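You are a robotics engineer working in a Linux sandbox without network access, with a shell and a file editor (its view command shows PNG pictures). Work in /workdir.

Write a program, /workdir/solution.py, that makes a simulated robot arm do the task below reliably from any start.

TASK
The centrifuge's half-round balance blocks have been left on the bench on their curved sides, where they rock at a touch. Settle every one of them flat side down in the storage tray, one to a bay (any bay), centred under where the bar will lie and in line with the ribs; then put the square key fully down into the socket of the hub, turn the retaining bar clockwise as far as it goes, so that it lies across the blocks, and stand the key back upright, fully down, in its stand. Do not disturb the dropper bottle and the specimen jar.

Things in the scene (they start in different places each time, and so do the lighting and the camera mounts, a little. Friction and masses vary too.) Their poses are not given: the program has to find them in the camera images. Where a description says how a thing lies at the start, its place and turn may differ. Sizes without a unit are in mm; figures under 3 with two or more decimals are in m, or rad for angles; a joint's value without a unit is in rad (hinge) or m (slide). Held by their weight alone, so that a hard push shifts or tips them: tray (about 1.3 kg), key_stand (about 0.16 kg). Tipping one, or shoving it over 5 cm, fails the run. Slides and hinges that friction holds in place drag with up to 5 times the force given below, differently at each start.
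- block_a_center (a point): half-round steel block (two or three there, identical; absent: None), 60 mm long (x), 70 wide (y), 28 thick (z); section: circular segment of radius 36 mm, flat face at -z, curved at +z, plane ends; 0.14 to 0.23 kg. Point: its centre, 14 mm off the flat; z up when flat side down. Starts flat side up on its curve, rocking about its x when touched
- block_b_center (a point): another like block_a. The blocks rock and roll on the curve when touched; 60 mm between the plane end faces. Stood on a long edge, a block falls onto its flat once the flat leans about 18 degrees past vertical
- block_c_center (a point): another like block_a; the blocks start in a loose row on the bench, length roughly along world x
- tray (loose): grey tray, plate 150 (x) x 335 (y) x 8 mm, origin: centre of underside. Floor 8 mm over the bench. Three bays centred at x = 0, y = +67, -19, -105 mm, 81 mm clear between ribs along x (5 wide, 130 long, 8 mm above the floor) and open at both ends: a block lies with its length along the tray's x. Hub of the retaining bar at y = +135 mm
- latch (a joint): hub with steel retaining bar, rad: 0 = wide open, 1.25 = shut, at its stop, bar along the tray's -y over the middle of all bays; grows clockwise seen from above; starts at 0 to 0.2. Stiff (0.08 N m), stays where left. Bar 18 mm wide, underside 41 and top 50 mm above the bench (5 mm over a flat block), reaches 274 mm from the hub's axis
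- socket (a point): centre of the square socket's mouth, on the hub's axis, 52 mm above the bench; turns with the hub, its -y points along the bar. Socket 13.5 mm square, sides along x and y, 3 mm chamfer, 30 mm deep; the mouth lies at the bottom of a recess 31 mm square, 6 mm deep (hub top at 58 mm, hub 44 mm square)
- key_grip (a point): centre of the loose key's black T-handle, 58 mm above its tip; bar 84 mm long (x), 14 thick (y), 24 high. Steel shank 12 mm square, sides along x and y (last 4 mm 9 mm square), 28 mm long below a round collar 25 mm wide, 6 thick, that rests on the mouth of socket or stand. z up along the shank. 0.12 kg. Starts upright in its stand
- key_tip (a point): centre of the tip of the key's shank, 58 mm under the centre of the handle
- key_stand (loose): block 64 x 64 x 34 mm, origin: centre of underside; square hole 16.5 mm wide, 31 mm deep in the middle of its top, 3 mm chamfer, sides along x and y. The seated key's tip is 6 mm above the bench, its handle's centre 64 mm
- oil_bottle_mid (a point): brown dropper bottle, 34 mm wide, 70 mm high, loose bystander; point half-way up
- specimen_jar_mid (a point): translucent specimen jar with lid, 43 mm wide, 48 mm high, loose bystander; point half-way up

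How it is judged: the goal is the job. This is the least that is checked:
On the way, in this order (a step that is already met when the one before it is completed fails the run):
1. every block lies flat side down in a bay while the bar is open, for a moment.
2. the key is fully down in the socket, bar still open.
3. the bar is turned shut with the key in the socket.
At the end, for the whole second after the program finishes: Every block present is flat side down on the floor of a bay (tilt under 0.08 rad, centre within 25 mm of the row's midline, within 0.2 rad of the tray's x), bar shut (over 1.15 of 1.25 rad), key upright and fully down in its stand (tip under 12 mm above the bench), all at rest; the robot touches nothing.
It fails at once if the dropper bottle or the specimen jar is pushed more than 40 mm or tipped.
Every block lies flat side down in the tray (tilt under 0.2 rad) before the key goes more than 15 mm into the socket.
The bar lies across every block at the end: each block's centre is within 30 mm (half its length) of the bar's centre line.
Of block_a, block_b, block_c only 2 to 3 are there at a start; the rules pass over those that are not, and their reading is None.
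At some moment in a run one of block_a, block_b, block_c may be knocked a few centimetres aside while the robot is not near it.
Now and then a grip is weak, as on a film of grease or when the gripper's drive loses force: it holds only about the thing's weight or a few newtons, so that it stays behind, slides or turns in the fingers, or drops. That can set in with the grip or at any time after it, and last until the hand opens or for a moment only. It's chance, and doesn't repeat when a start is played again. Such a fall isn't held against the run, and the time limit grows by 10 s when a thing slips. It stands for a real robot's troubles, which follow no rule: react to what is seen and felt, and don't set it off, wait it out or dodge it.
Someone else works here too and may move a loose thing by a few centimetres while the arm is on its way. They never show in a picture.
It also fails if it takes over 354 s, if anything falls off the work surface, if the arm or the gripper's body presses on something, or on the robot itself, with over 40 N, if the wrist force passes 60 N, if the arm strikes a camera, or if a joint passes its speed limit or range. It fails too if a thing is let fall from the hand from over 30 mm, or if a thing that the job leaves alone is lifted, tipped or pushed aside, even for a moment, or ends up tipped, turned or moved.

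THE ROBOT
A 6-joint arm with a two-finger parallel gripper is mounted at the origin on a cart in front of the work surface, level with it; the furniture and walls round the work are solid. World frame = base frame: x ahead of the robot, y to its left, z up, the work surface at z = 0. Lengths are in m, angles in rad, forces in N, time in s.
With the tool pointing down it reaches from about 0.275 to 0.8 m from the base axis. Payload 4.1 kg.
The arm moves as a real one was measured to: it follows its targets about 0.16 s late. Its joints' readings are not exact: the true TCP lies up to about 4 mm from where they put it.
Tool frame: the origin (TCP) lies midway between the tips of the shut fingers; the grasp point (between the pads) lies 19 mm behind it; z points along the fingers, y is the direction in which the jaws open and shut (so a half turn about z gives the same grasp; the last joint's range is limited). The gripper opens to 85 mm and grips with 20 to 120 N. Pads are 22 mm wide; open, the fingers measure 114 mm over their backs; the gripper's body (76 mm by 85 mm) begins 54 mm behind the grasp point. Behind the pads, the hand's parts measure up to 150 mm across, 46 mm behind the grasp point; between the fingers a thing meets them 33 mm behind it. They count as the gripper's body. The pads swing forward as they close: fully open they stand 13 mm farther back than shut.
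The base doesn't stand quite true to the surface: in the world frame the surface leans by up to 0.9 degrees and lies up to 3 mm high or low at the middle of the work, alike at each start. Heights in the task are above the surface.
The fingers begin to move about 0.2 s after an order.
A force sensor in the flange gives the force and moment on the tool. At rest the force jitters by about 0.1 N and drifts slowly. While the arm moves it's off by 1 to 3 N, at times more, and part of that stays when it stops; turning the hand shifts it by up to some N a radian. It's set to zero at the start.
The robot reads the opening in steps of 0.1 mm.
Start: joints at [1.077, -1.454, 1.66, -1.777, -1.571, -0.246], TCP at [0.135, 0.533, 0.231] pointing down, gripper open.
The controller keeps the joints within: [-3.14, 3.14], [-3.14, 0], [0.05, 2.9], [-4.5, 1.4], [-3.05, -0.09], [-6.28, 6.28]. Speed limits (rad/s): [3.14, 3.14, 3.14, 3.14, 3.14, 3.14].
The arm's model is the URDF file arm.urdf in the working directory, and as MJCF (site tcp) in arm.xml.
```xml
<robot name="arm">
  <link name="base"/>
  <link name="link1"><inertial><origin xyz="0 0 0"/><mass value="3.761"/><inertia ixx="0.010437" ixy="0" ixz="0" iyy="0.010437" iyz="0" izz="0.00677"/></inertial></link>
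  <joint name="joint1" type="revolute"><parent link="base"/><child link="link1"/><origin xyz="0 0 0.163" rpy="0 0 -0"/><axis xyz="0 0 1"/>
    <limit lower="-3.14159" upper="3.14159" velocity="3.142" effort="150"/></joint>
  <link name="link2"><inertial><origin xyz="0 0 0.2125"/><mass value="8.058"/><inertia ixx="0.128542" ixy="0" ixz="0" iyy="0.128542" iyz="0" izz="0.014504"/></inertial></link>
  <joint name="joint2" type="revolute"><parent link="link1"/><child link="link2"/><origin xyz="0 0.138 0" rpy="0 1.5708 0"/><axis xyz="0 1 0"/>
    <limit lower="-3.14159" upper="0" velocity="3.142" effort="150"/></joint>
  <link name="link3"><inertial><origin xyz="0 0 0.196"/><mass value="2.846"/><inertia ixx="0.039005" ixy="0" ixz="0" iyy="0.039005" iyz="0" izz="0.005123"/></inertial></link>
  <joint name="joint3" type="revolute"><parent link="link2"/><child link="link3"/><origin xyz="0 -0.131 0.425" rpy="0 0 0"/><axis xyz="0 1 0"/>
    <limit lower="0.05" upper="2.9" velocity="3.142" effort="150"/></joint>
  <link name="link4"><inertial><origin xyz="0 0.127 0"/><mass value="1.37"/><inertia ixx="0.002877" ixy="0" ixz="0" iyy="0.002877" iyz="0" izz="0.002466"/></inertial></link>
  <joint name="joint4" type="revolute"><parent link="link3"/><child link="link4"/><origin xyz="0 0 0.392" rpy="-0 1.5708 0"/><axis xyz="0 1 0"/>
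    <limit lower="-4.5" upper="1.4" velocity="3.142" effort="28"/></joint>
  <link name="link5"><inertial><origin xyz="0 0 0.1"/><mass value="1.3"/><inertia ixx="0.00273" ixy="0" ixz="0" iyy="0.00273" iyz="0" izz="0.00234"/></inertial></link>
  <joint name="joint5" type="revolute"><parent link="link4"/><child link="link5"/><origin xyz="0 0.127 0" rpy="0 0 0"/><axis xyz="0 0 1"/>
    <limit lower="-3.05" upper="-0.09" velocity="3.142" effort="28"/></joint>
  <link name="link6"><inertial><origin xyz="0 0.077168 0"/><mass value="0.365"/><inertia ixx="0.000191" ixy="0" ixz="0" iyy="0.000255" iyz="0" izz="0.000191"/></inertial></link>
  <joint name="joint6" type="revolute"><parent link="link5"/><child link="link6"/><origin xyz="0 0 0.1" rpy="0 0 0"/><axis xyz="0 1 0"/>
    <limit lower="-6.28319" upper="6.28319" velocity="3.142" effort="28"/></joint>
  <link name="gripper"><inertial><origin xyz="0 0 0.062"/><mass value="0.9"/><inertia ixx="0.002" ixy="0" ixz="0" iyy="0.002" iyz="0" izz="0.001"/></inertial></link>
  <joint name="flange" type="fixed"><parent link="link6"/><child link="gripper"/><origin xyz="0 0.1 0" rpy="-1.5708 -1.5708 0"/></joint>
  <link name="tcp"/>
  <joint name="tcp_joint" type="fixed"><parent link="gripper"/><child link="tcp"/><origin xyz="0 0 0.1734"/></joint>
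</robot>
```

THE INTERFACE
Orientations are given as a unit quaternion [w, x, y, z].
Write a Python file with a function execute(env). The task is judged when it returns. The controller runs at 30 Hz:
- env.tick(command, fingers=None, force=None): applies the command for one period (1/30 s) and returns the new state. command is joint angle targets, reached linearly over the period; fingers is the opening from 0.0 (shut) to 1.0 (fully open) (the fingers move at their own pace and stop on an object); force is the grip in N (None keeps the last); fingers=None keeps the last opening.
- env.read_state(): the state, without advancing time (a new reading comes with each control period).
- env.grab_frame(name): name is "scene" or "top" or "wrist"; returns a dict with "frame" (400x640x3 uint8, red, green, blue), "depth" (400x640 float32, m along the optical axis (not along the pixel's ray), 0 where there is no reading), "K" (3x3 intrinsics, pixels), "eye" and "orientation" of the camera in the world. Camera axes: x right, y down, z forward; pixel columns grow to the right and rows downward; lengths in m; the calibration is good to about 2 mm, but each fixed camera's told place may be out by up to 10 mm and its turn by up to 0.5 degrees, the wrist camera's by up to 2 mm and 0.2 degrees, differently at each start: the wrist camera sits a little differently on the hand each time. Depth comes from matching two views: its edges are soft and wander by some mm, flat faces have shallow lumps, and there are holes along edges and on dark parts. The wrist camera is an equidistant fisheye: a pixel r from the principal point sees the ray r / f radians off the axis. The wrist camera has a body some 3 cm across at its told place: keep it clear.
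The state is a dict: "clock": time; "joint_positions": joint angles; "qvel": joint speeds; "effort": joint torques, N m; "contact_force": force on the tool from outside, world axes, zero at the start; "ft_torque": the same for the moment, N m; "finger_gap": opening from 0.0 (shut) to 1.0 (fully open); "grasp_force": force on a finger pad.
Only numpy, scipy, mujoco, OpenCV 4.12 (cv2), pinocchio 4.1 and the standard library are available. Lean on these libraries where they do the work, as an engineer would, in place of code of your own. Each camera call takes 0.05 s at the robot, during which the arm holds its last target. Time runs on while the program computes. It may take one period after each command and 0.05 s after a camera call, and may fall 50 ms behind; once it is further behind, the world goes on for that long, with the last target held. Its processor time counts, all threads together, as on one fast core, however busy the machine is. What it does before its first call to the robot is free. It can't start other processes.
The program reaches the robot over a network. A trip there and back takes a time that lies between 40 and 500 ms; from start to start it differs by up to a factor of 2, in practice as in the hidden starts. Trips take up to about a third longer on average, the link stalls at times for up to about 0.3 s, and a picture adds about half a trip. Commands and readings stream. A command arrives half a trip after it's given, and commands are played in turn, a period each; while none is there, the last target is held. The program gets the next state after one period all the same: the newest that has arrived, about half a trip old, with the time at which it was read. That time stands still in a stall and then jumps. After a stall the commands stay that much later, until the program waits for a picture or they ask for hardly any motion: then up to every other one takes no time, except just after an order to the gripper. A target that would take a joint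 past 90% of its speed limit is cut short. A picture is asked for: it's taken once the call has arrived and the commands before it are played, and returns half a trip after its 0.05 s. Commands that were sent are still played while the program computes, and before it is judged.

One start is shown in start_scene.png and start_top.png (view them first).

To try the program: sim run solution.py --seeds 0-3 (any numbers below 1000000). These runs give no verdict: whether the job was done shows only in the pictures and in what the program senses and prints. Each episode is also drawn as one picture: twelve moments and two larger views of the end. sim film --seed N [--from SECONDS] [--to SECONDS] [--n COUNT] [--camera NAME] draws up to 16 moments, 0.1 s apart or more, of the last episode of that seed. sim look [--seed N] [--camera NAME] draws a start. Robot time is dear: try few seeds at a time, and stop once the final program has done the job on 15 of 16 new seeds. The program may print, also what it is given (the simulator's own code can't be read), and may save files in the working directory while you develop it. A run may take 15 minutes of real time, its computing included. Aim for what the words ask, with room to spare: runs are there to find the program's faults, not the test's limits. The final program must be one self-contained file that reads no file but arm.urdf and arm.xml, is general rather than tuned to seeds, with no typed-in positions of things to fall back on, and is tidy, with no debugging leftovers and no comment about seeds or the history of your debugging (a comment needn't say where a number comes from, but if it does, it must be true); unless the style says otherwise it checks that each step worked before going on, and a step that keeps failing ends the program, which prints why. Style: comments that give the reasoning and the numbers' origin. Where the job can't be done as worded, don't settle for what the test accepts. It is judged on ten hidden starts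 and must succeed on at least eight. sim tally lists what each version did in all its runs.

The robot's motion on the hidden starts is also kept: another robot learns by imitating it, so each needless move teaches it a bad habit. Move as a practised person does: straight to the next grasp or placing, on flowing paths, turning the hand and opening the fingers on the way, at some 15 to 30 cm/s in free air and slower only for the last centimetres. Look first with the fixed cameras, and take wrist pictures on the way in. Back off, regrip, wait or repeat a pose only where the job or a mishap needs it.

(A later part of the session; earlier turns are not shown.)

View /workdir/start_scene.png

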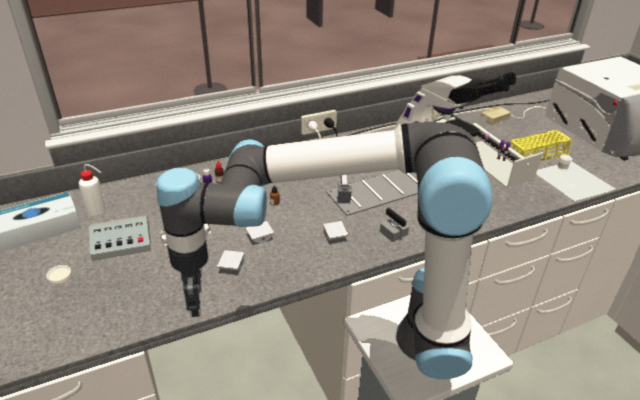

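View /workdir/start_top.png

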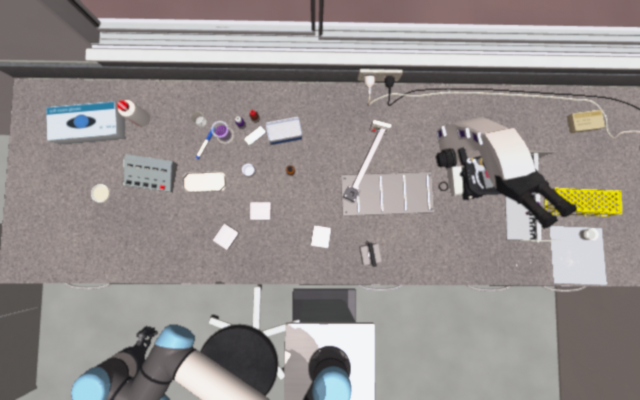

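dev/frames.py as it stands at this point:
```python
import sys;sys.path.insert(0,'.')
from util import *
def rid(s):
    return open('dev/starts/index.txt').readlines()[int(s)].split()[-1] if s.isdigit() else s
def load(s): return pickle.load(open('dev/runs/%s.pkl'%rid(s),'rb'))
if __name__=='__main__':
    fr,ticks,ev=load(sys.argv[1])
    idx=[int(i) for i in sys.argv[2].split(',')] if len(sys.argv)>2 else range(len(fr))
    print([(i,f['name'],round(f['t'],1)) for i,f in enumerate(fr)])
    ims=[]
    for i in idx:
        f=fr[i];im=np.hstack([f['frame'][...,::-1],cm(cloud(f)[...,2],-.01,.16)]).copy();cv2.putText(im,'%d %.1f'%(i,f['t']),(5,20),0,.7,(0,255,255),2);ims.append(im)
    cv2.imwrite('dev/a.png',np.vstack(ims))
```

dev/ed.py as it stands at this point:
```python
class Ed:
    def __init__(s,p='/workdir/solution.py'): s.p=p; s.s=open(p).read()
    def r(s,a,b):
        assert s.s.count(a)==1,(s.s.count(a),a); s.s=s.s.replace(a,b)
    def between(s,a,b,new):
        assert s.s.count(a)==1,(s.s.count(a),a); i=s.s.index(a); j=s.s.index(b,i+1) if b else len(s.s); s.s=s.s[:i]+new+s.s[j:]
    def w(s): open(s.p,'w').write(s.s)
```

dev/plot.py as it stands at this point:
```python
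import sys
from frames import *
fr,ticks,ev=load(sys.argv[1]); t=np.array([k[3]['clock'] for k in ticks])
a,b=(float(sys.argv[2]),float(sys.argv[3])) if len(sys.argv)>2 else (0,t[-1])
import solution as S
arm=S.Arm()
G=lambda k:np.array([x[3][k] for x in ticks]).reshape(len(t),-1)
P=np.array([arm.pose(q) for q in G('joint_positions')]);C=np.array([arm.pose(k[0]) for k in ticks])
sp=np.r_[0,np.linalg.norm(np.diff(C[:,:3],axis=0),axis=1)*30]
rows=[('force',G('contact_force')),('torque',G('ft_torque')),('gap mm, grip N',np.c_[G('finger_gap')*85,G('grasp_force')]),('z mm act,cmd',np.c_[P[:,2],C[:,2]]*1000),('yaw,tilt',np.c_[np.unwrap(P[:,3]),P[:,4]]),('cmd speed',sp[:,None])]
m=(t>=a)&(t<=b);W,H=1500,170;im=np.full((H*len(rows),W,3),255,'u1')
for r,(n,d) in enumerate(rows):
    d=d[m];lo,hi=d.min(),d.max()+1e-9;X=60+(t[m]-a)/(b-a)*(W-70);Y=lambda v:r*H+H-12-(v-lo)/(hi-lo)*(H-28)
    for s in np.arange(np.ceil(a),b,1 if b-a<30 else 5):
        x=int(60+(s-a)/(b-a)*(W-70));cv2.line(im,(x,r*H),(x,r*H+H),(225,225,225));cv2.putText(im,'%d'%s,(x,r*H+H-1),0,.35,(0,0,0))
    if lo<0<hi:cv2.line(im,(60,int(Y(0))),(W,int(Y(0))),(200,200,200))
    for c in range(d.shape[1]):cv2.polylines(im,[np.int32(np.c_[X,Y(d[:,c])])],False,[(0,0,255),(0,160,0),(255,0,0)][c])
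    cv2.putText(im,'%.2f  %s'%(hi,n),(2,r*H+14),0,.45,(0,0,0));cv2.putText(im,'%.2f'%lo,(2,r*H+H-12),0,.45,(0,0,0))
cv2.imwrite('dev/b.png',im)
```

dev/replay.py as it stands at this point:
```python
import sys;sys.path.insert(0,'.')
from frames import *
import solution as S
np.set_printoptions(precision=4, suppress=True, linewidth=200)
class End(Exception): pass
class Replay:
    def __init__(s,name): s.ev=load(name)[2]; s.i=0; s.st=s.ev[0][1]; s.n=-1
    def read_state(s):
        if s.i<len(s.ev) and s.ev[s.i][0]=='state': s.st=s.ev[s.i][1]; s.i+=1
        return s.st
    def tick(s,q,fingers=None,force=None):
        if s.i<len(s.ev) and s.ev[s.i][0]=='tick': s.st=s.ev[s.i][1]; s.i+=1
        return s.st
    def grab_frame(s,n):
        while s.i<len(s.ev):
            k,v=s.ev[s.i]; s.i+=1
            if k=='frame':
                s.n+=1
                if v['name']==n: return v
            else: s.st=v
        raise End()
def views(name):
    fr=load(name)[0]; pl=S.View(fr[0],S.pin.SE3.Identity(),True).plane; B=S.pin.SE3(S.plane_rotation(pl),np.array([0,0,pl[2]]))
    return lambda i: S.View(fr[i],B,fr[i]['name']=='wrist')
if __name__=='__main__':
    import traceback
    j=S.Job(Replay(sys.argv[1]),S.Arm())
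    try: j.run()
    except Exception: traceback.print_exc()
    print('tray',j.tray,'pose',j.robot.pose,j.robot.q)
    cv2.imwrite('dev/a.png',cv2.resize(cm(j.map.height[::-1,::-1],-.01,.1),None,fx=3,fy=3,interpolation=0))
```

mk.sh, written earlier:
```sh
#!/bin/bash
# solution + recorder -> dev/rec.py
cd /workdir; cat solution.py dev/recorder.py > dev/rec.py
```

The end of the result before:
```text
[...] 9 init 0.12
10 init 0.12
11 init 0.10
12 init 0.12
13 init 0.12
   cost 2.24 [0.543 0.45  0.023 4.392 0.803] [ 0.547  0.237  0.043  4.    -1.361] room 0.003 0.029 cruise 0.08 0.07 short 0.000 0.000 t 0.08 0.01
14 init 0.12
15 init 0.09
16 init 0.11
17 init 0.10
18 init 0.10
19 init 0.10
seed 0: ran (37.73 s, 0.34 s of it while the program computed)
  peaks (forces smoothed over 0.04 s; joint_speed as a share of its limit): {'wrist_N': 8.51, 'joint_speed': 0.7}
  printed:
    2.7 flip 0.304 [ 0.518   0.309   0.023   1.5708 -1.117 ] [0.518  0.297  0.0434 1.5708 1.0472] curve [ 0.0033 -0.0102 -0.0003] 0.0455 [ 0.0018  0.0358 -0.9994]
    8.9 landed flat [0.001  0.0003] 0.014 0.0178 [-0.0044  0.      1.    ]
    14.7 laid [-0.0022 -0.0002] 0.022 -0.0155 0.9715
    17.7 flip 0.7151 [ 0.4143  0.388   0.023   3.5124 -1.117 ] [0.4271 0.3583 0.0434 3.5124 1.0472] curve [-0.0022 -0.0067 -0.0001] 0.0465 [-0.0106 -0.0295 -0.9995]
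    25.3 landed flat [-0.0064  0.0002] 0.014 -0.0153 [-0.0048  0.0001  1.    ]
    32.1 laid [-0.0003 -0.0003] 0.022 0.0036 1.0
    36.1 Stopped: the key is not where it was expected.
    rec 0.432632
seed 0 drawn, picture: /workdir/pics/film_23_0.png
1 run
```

```bash
cd /workdir; python3 dev/frames.py 0 7,9,10,11
```

View /workdir/dev/a.png

```text
[(0, 'wrist', 0), (1, 'top', 0), (2, 'wrist', 2.7), (3, 'wrist', 8.9), (4, 'wrist', 12.9), (5, 'wrist', 14.7), (6, 'top', 14.7), (7, 'wrist', 17.7), (8, 'wrist', 25.3), (9, 'wrist', 30.1), (10, 'wrist', 32.1), (11, 'wrist', 36.1)]
```

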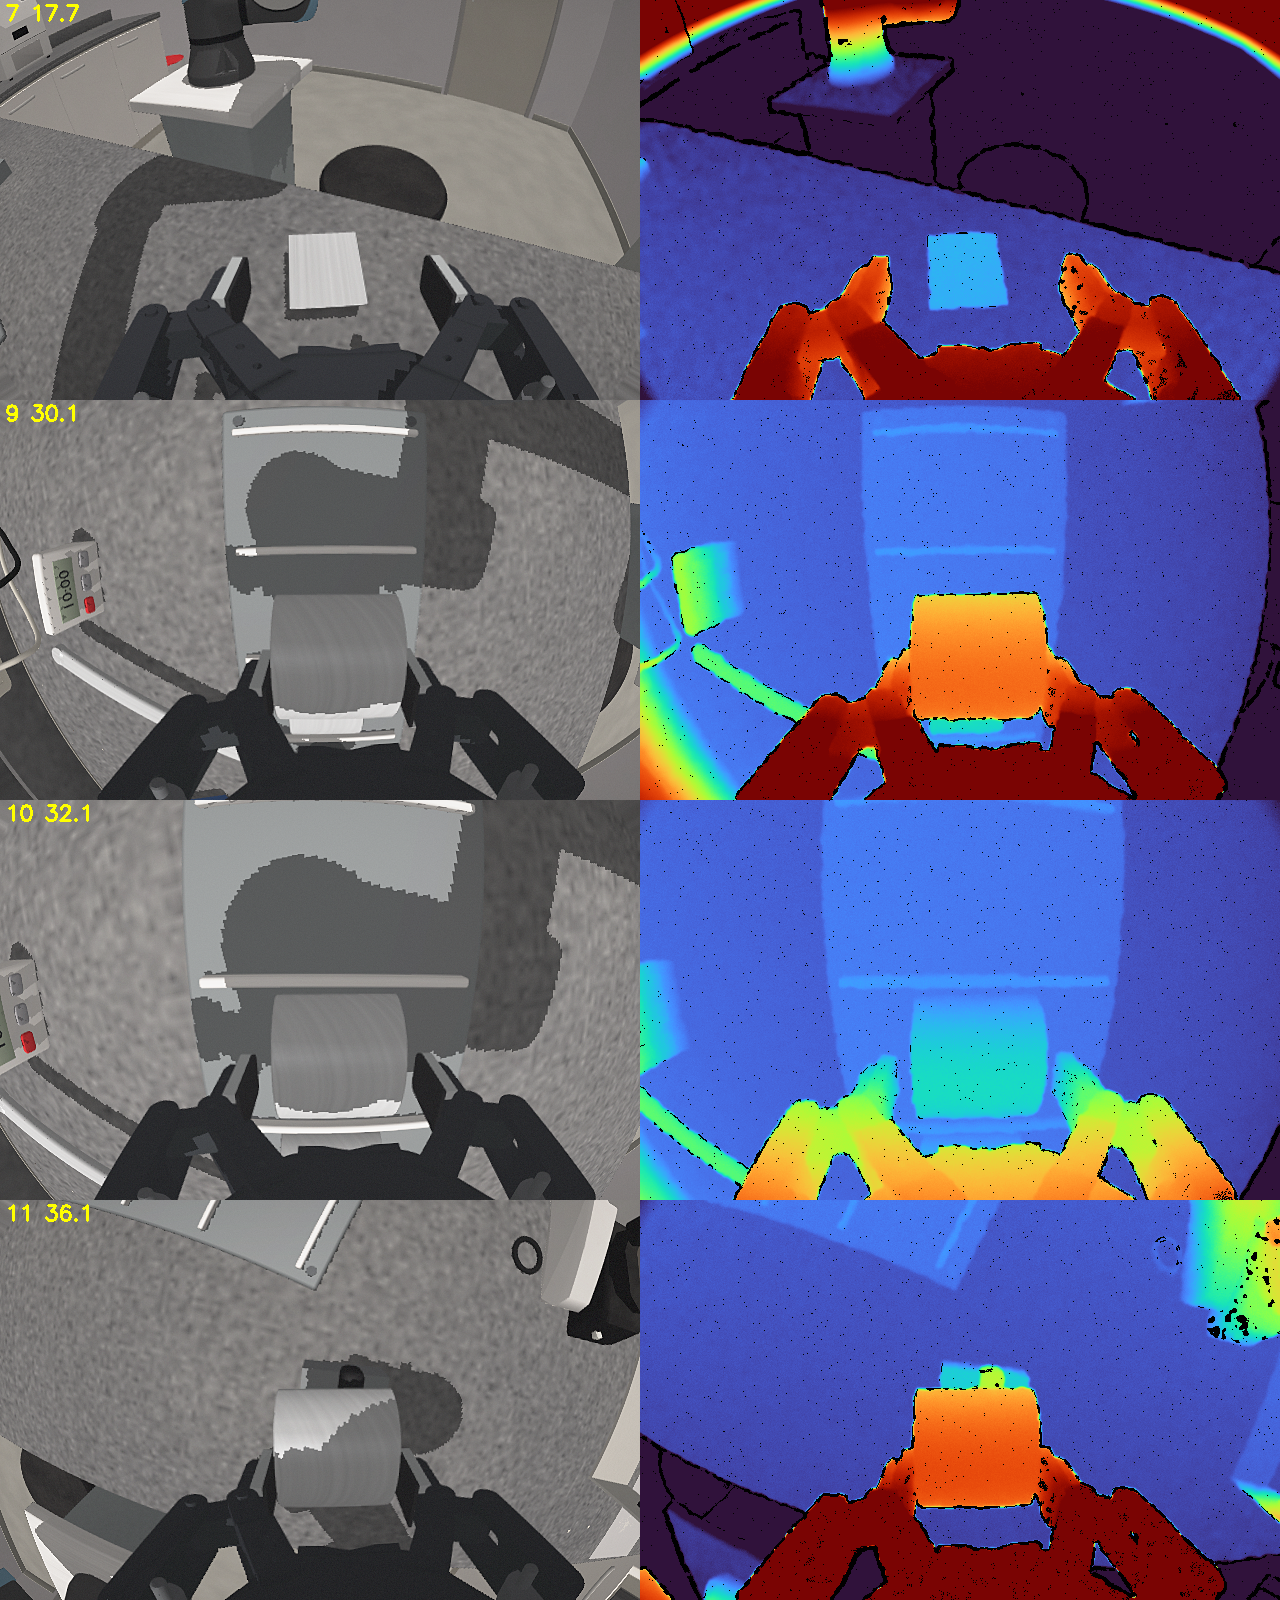

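```bash
cd /workdir; cat > dev/e2.py <<'E'
from ed import Ed
e=Ed()
e.r('''    def move(self, *legs):
        """Follow the legs; brake along them if the hand hits something or loses its load."""''','''    def move(self, *legs, fingers=None):
        """Follow the legs; brake along them if the hand hits something or loses its load.

        The fingers are set to their new width halfway, when they are clear of what they left.
        """''')
e.r('''            self.tick()
            rest +=''','''            if fingers is not None and at > last / 2:
                fingers = self.set_fingers(fingers)
            self.tick()
            rest +=''')
e.r("    def go(self, goal, load=NO_LOAD, rise=0.0, descend=0.0):","    def go(self, goal, load=NO_LOAD, rise=0.0, descend=0.0, fingers=None):")
e.r("robot.move(*legs)","robot.move(*legs, fingers=fingers)")
e.r('''        robot.set_fingers(JAW_SPAN)
        self.go(flip.look, rise=0.08)''','''        self.go(flip.look, rise=0.08, fingers=JAW_SPAN)''')
e.r('''        robot.set_fingers(55 * MM)
''','')
e.r("50 * MM, yaw), rise=0.08)","50 * MM, yaw), rise=0.08, fingers=55 * MM)")
e.r("abs(wrap(yaw - self.tray[2] - np.pi / 2, np.pi))","abs(yaw - self.tray[2] - np.pi / 2)")
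e.w()
E
python3 dev/e2.py; dev/mk.sh; sim run dev/rec.py --seeds 2
```

```text
seed 2: ran (48.42 s, 0.23 s of it while the program computed)
  peaks (forces smoothed over 0.04 s; joint_speed as a share of its limit): {'wrist_N': 56.16, 'joint_speed': 0.49}; upsets: ['tray was moved 19 mm at 13.5 s']
  printed:
    2.6 flip 0.3534 [0.5311 0.3446 0.0234 1.4108 0.9076] [ 0.529   0.3568  0.0434  1.4108 -1.2566] curve [-0.0013 -0.0074 -0.0009] -0.0145 [ 0.0029  0.0342 -0.9994]
    9.0 landed flat [ 0.0012 -0.0075] 0.0139 -0.0129 [-0.0079  0.0001  1.    ]
    15.7 laid [ 0.0001 -0.0012] 0.0219 -0.0107 0.991
    18.2 flip 0.3175 [ 0.5274  0.1512  0.0234  1.8908 -1.117 ] [0.5234 0.1386 0.0434 1.8908 1.0472] curve [-0.0006 -0.0023 -0.0009] -0.021 [ 0.0029  0.0337 -0.9994]
    24.7 landed flat [0.0003 0.0042] 0.014 0.0175 [ 0.0033 -0.      1.    ]
    31.2 laid [ 0.0002 -0.0012] 0.0219 -0.002 0.9841
    33.9 key 0.0094 [ 0.36   -0.337  -0.5975] [ 0.3639 -0.3431 -0.653 ] [ 0.3627 -0.343  -0.6507]
    37.6 hub 0.0936 [ 0.5589 -0.1596  0.9543] [ 0.5639 -0.1666]
    37.6 hub [ 0.5615 -0.1649  0.965 ] [ 0.5622 -0.1649] 1.1291
    42.1 pressed -0.0024 [-5.8299  3.1492 28.9915]
    47.0 Stopped: the hand ran into something.
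    rec 0.416935
seed 2 drawn, picture: /workdir/pics/film_24_2.png
1 run
```

```bash
cd /workdir; python3 dev/frames.py 2 11,12,13; python3 dev/plot.py 2 33 48
```

View /workdir/dev/a.png

View /workdir/dev/b.png

```text
[(0, 'wrist', 0), (1, 'top', 0), (2, 'wrist', 2.6), (3, 'wrist', 9.0), (4, 'wrist', 13.8), (5, 'wrist', 15.7), (6, 'top', 15.7), (7, 'wrist', 18.2), (8, 'wrist', 24.7), (9, 'wrist', 29.2), (10, 'wrist', 31.2), (11, 'wrist', 33.9), (12, 'wrist', 37.6), (13, 'wrist', 45.9)]
```

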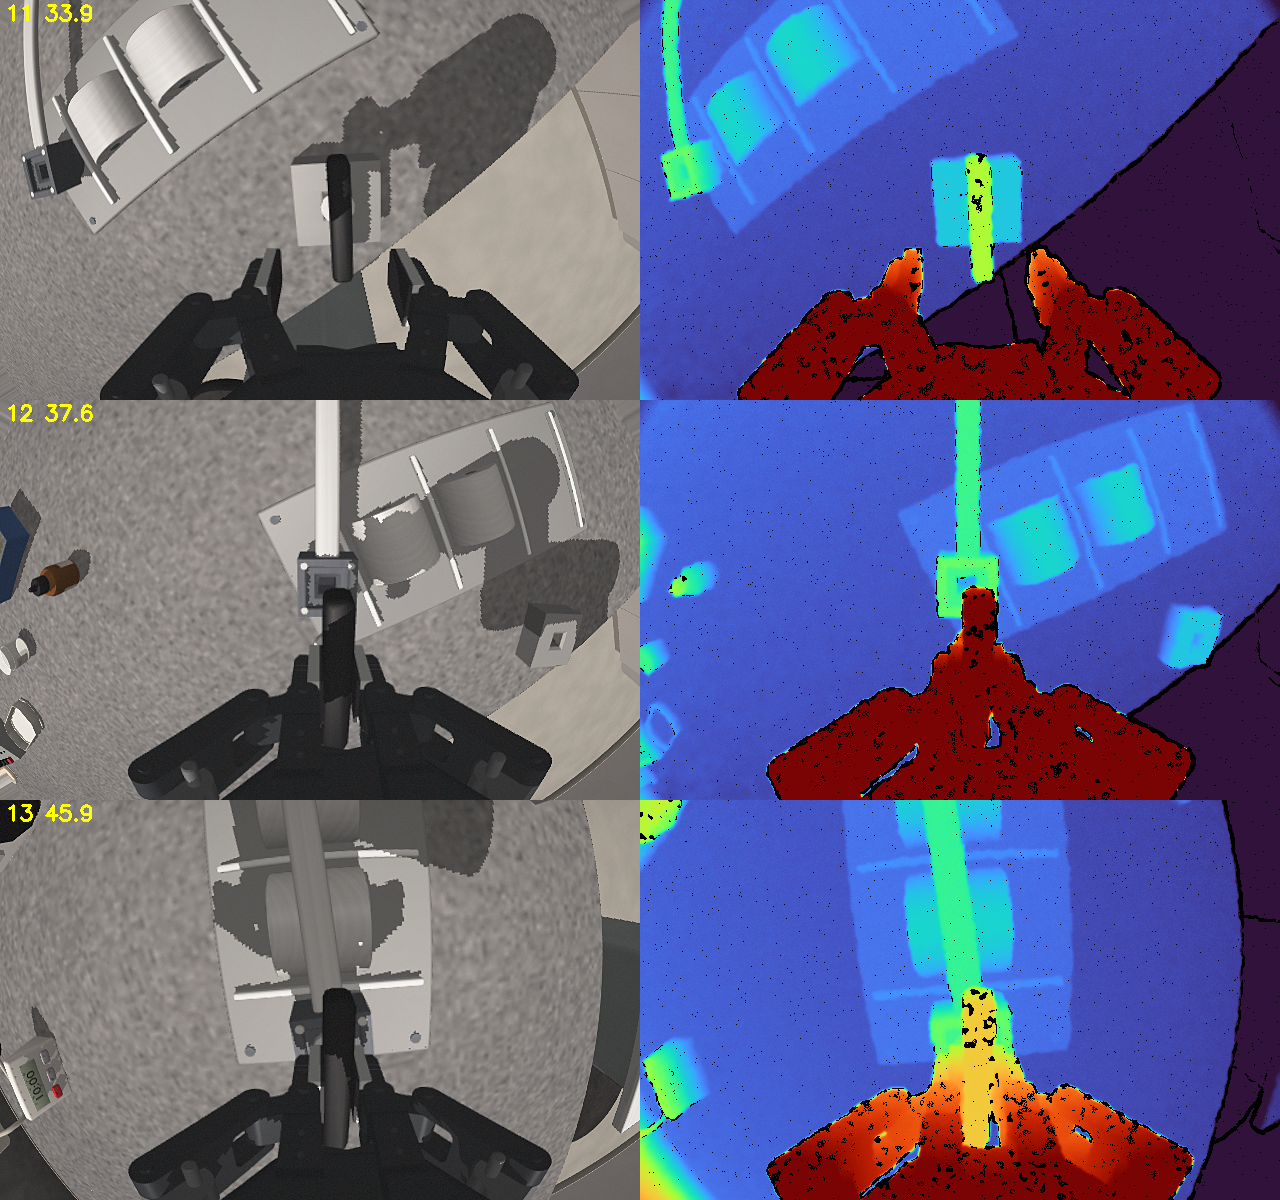

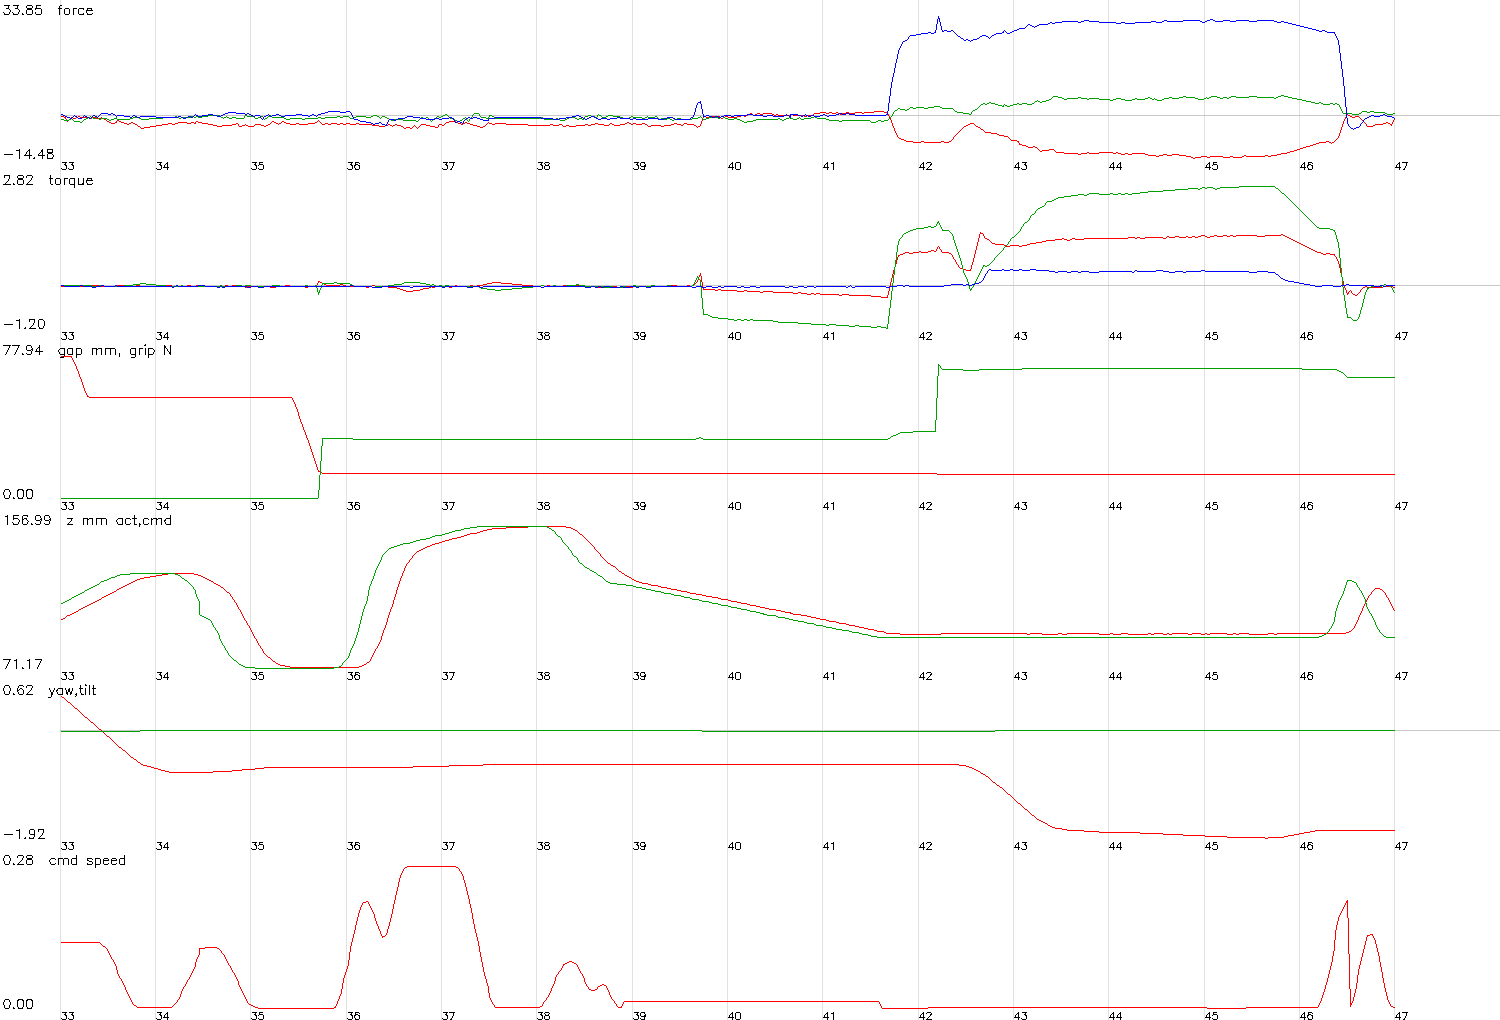

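```bash
cd /workdir; cat > dev/t3.py <<'E'
from replay import *
fr,ticks,ev=load('2');arm=S.Arm()
for q,f,fo,s in ticks[::2]:
    if 42.2<s['clock']<46.5 and (s['clock']<43.6 or s['clock']>45.3): print('%.2f cmd %.3f act %.3f'%(s['clock'],arm.pose(q)[3],arm.pose(s['joint_positions'])[3]),s['ft_torque'],s['contact_force'],round(s['finger_gap']*85,1))
V=views('2')
v=V(13);hub=np.array([.5615,-.1649,-.164])
print(S.trace(v,S.HUB_EDGES,hub+(0,0,.05),''),S.trace(v,S.TRAY_EDGES,S.tray_from_hub(hub),''),S.tray_from_hub(hub))
ims=[]
for i in(11,12):
    v=V(i);c=lambda a:cv2.resize(a[140:360,250:420],None,fx=4,fy=4,interpolation=0)
    top={11:.076,12:.158}[i]
    ims+=[c(cv2.convertScaleAbs(fr[i]['frame'][...,::-1],alpha=2)),c(cm(np.where(fr[i]['depth']>0,v.height,np.nan),top-.02,top+.01))]
cv2.imwrite('dev/a.png',np.hstack(ims))
E
python3 dev/t3.py
```

View /workdir/dev/a.png

```text
42.22 cmd -0.620 act -0.606 [ 1.1006  1.8271 -0.021 ] [-9.113   3.0084 33.8527] 12.7
42.27 cmd -0.650 act -0.606 [ 0.9456  1.5727 -0.0077] [-9.0701  2.3143 28.8305] 12.7
42.36 cmd -0.703 act -0.607 [0.856  1.4614 0.0212] [-8.1913  2.2085 28.8001] 12.7
42.42 cmd -0.778 act -0.612 [0.614  0.9837 0.0353] [-6.1732  0.9737 27.0865] 12.7
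42.49 cmd -0.869 act -0.631 [0.4524 0.3293 0.0174] [-3.8177  0.773  25.5763] 12.7
42.55 cmd -0.968 act -0.660 [ 0.4449 -0.1319  0.0199] [-2.6733  0.4555 25.1277] 12.7
42.62 cmd -1.068 act -0.711 [1.0895 0.175  0.0643] [-3.7703  2.0626 25.7321] 12.7
42.68 cmd -1.168 act -0.780 [1.4638 0.5737 0.1642] [-5.2246  3.944  27.3361] 12.7
42.75 cmd -1.268 act -0.859 [1.2671 0.5951 0.4684] [-5.661   4.3871 26.1398] 12.7
42.83 cmd -1.368 act -0.959 [1.1812 0.8263 0.4325] [-6.1084  3.8067 27.7867] 12.7
42.89 cmd -1.468 act -1.053 [1.1574 1.025  0.4452] [-6.6645  3.1101 28.3423] 12.7
42.94 cmd -1.565 act -1.126 [1.1245 1.1691 0.4246] [-7.2055  3.1779 27.9798] 12.7
43.01 cmd -1.651 act -1.225 [1.1402 1.3814 0.442 ] [-8.612   3.6921 29.0432] 12.7
43.07 cmd -1.717 act -1.312 [1.1084 1.5496 0.46  ] [-9.9316  3.8368 29.5483] 12.7
43.16 cmd -1.760 act -1.447 [1.1629 1.8572 0.4389] [-11.0637   3.8856  30.8045] 12.7
43.23 cmd -1.782 act -1.540 [1.1949 2.0557 0.4509] [-10.5789   4.3719  30.0654] 12.7
43.28 cmd -1.789 act -1.612 [1.2213 2.2288 0.417 ] [-12.3303   4.3462  31.0742] 12.7
43.36 cmd -1.789 act -1.687 [1.2748 2.3728 0.4248] [-12.0605   5.0342  30.8725] 12.7
43.42 cmd -1.794 act -1.728 [1.2767 2.4231 0.3995] [-11.5074   6.4379  31.2874] 12.7
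43.48 cmd -1.800 act -1.758 [1.2997 2.5029 0.3898] [-12.6007   6.0733  31.6954] 12.7
43.54 cmd -1.805 act -1.772 [1.3124 2.5303 0.3951] [-12.8076   5.5038  31.9613] 12.7
45.35 cmd -1.922 act -1.913 [1.415  2.7887 0.4095] [-14.2606   6.2554  32.1972] 12.7
45.42 cmd -1.922 act -1.917 [1.4082 2.8206 0.4023] [-13.754    6.1525  32.1658] 12.7
45.49 cmd -1.918 act -1.920 [1.4158 2.8032 0.3826] [-13.886    6.3228  31.9343] 12.7
45.49 cmd -1.896 act -1.920 [1.4158 2.8032 0.3826] [-13.886    6.3228  31.9343] 12.7
45.62 cmd -1.856 act -1.921 [1.4072 2.809  0.3985] [-13.8776   6.0824  32.2451] 12.7
45.69 cmd -1.815 act -1.921 [1.4234 2.8243 0.3877] [-13.9496   6.1283  32.1595] 12.7
45.74 cmd -1.792 act -1.921 [1.422  2.8091 0.3817] [-13.5414   5.8899  31.8553] 12.7
45.82 cmd -1.788 act -1.913 [1.4378 2.6512 0.2113] [-13.113    6.6846  31.8939] 12.7
46.19 cmd -1.788 act -1.795 [ 0.9348  1.659  -0.0197] [-9.4443  4.1765 28.8957] 12.7
46.26 cmd -1.788 act -1.791 [ 0.892   1.6174 -0.006 ] [-9.2181  3.62   28.9924] 12.7
46.33 cmd -1.788 act -1.789 [0.89   1.6038 0.0103] [-9.5449  3.991  28.2496] 12.7
46.38 cmd -1.788 act -1.789 [ 0.8388  1.4846 -0.0196] [-8.5126  3.9968 27.5767] 12.7
46.46 cmd -1.788 act -1.788 [ 0.0731 -0.1688  0.0098] [-2.4549  0.7999 11.9179] 12.7
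[ 0.5623 -0.1638 -0.1099] [ 0.5402 -0.2968 -0.1639] [ 0.5395 -0.2981 -0.164 ]
```

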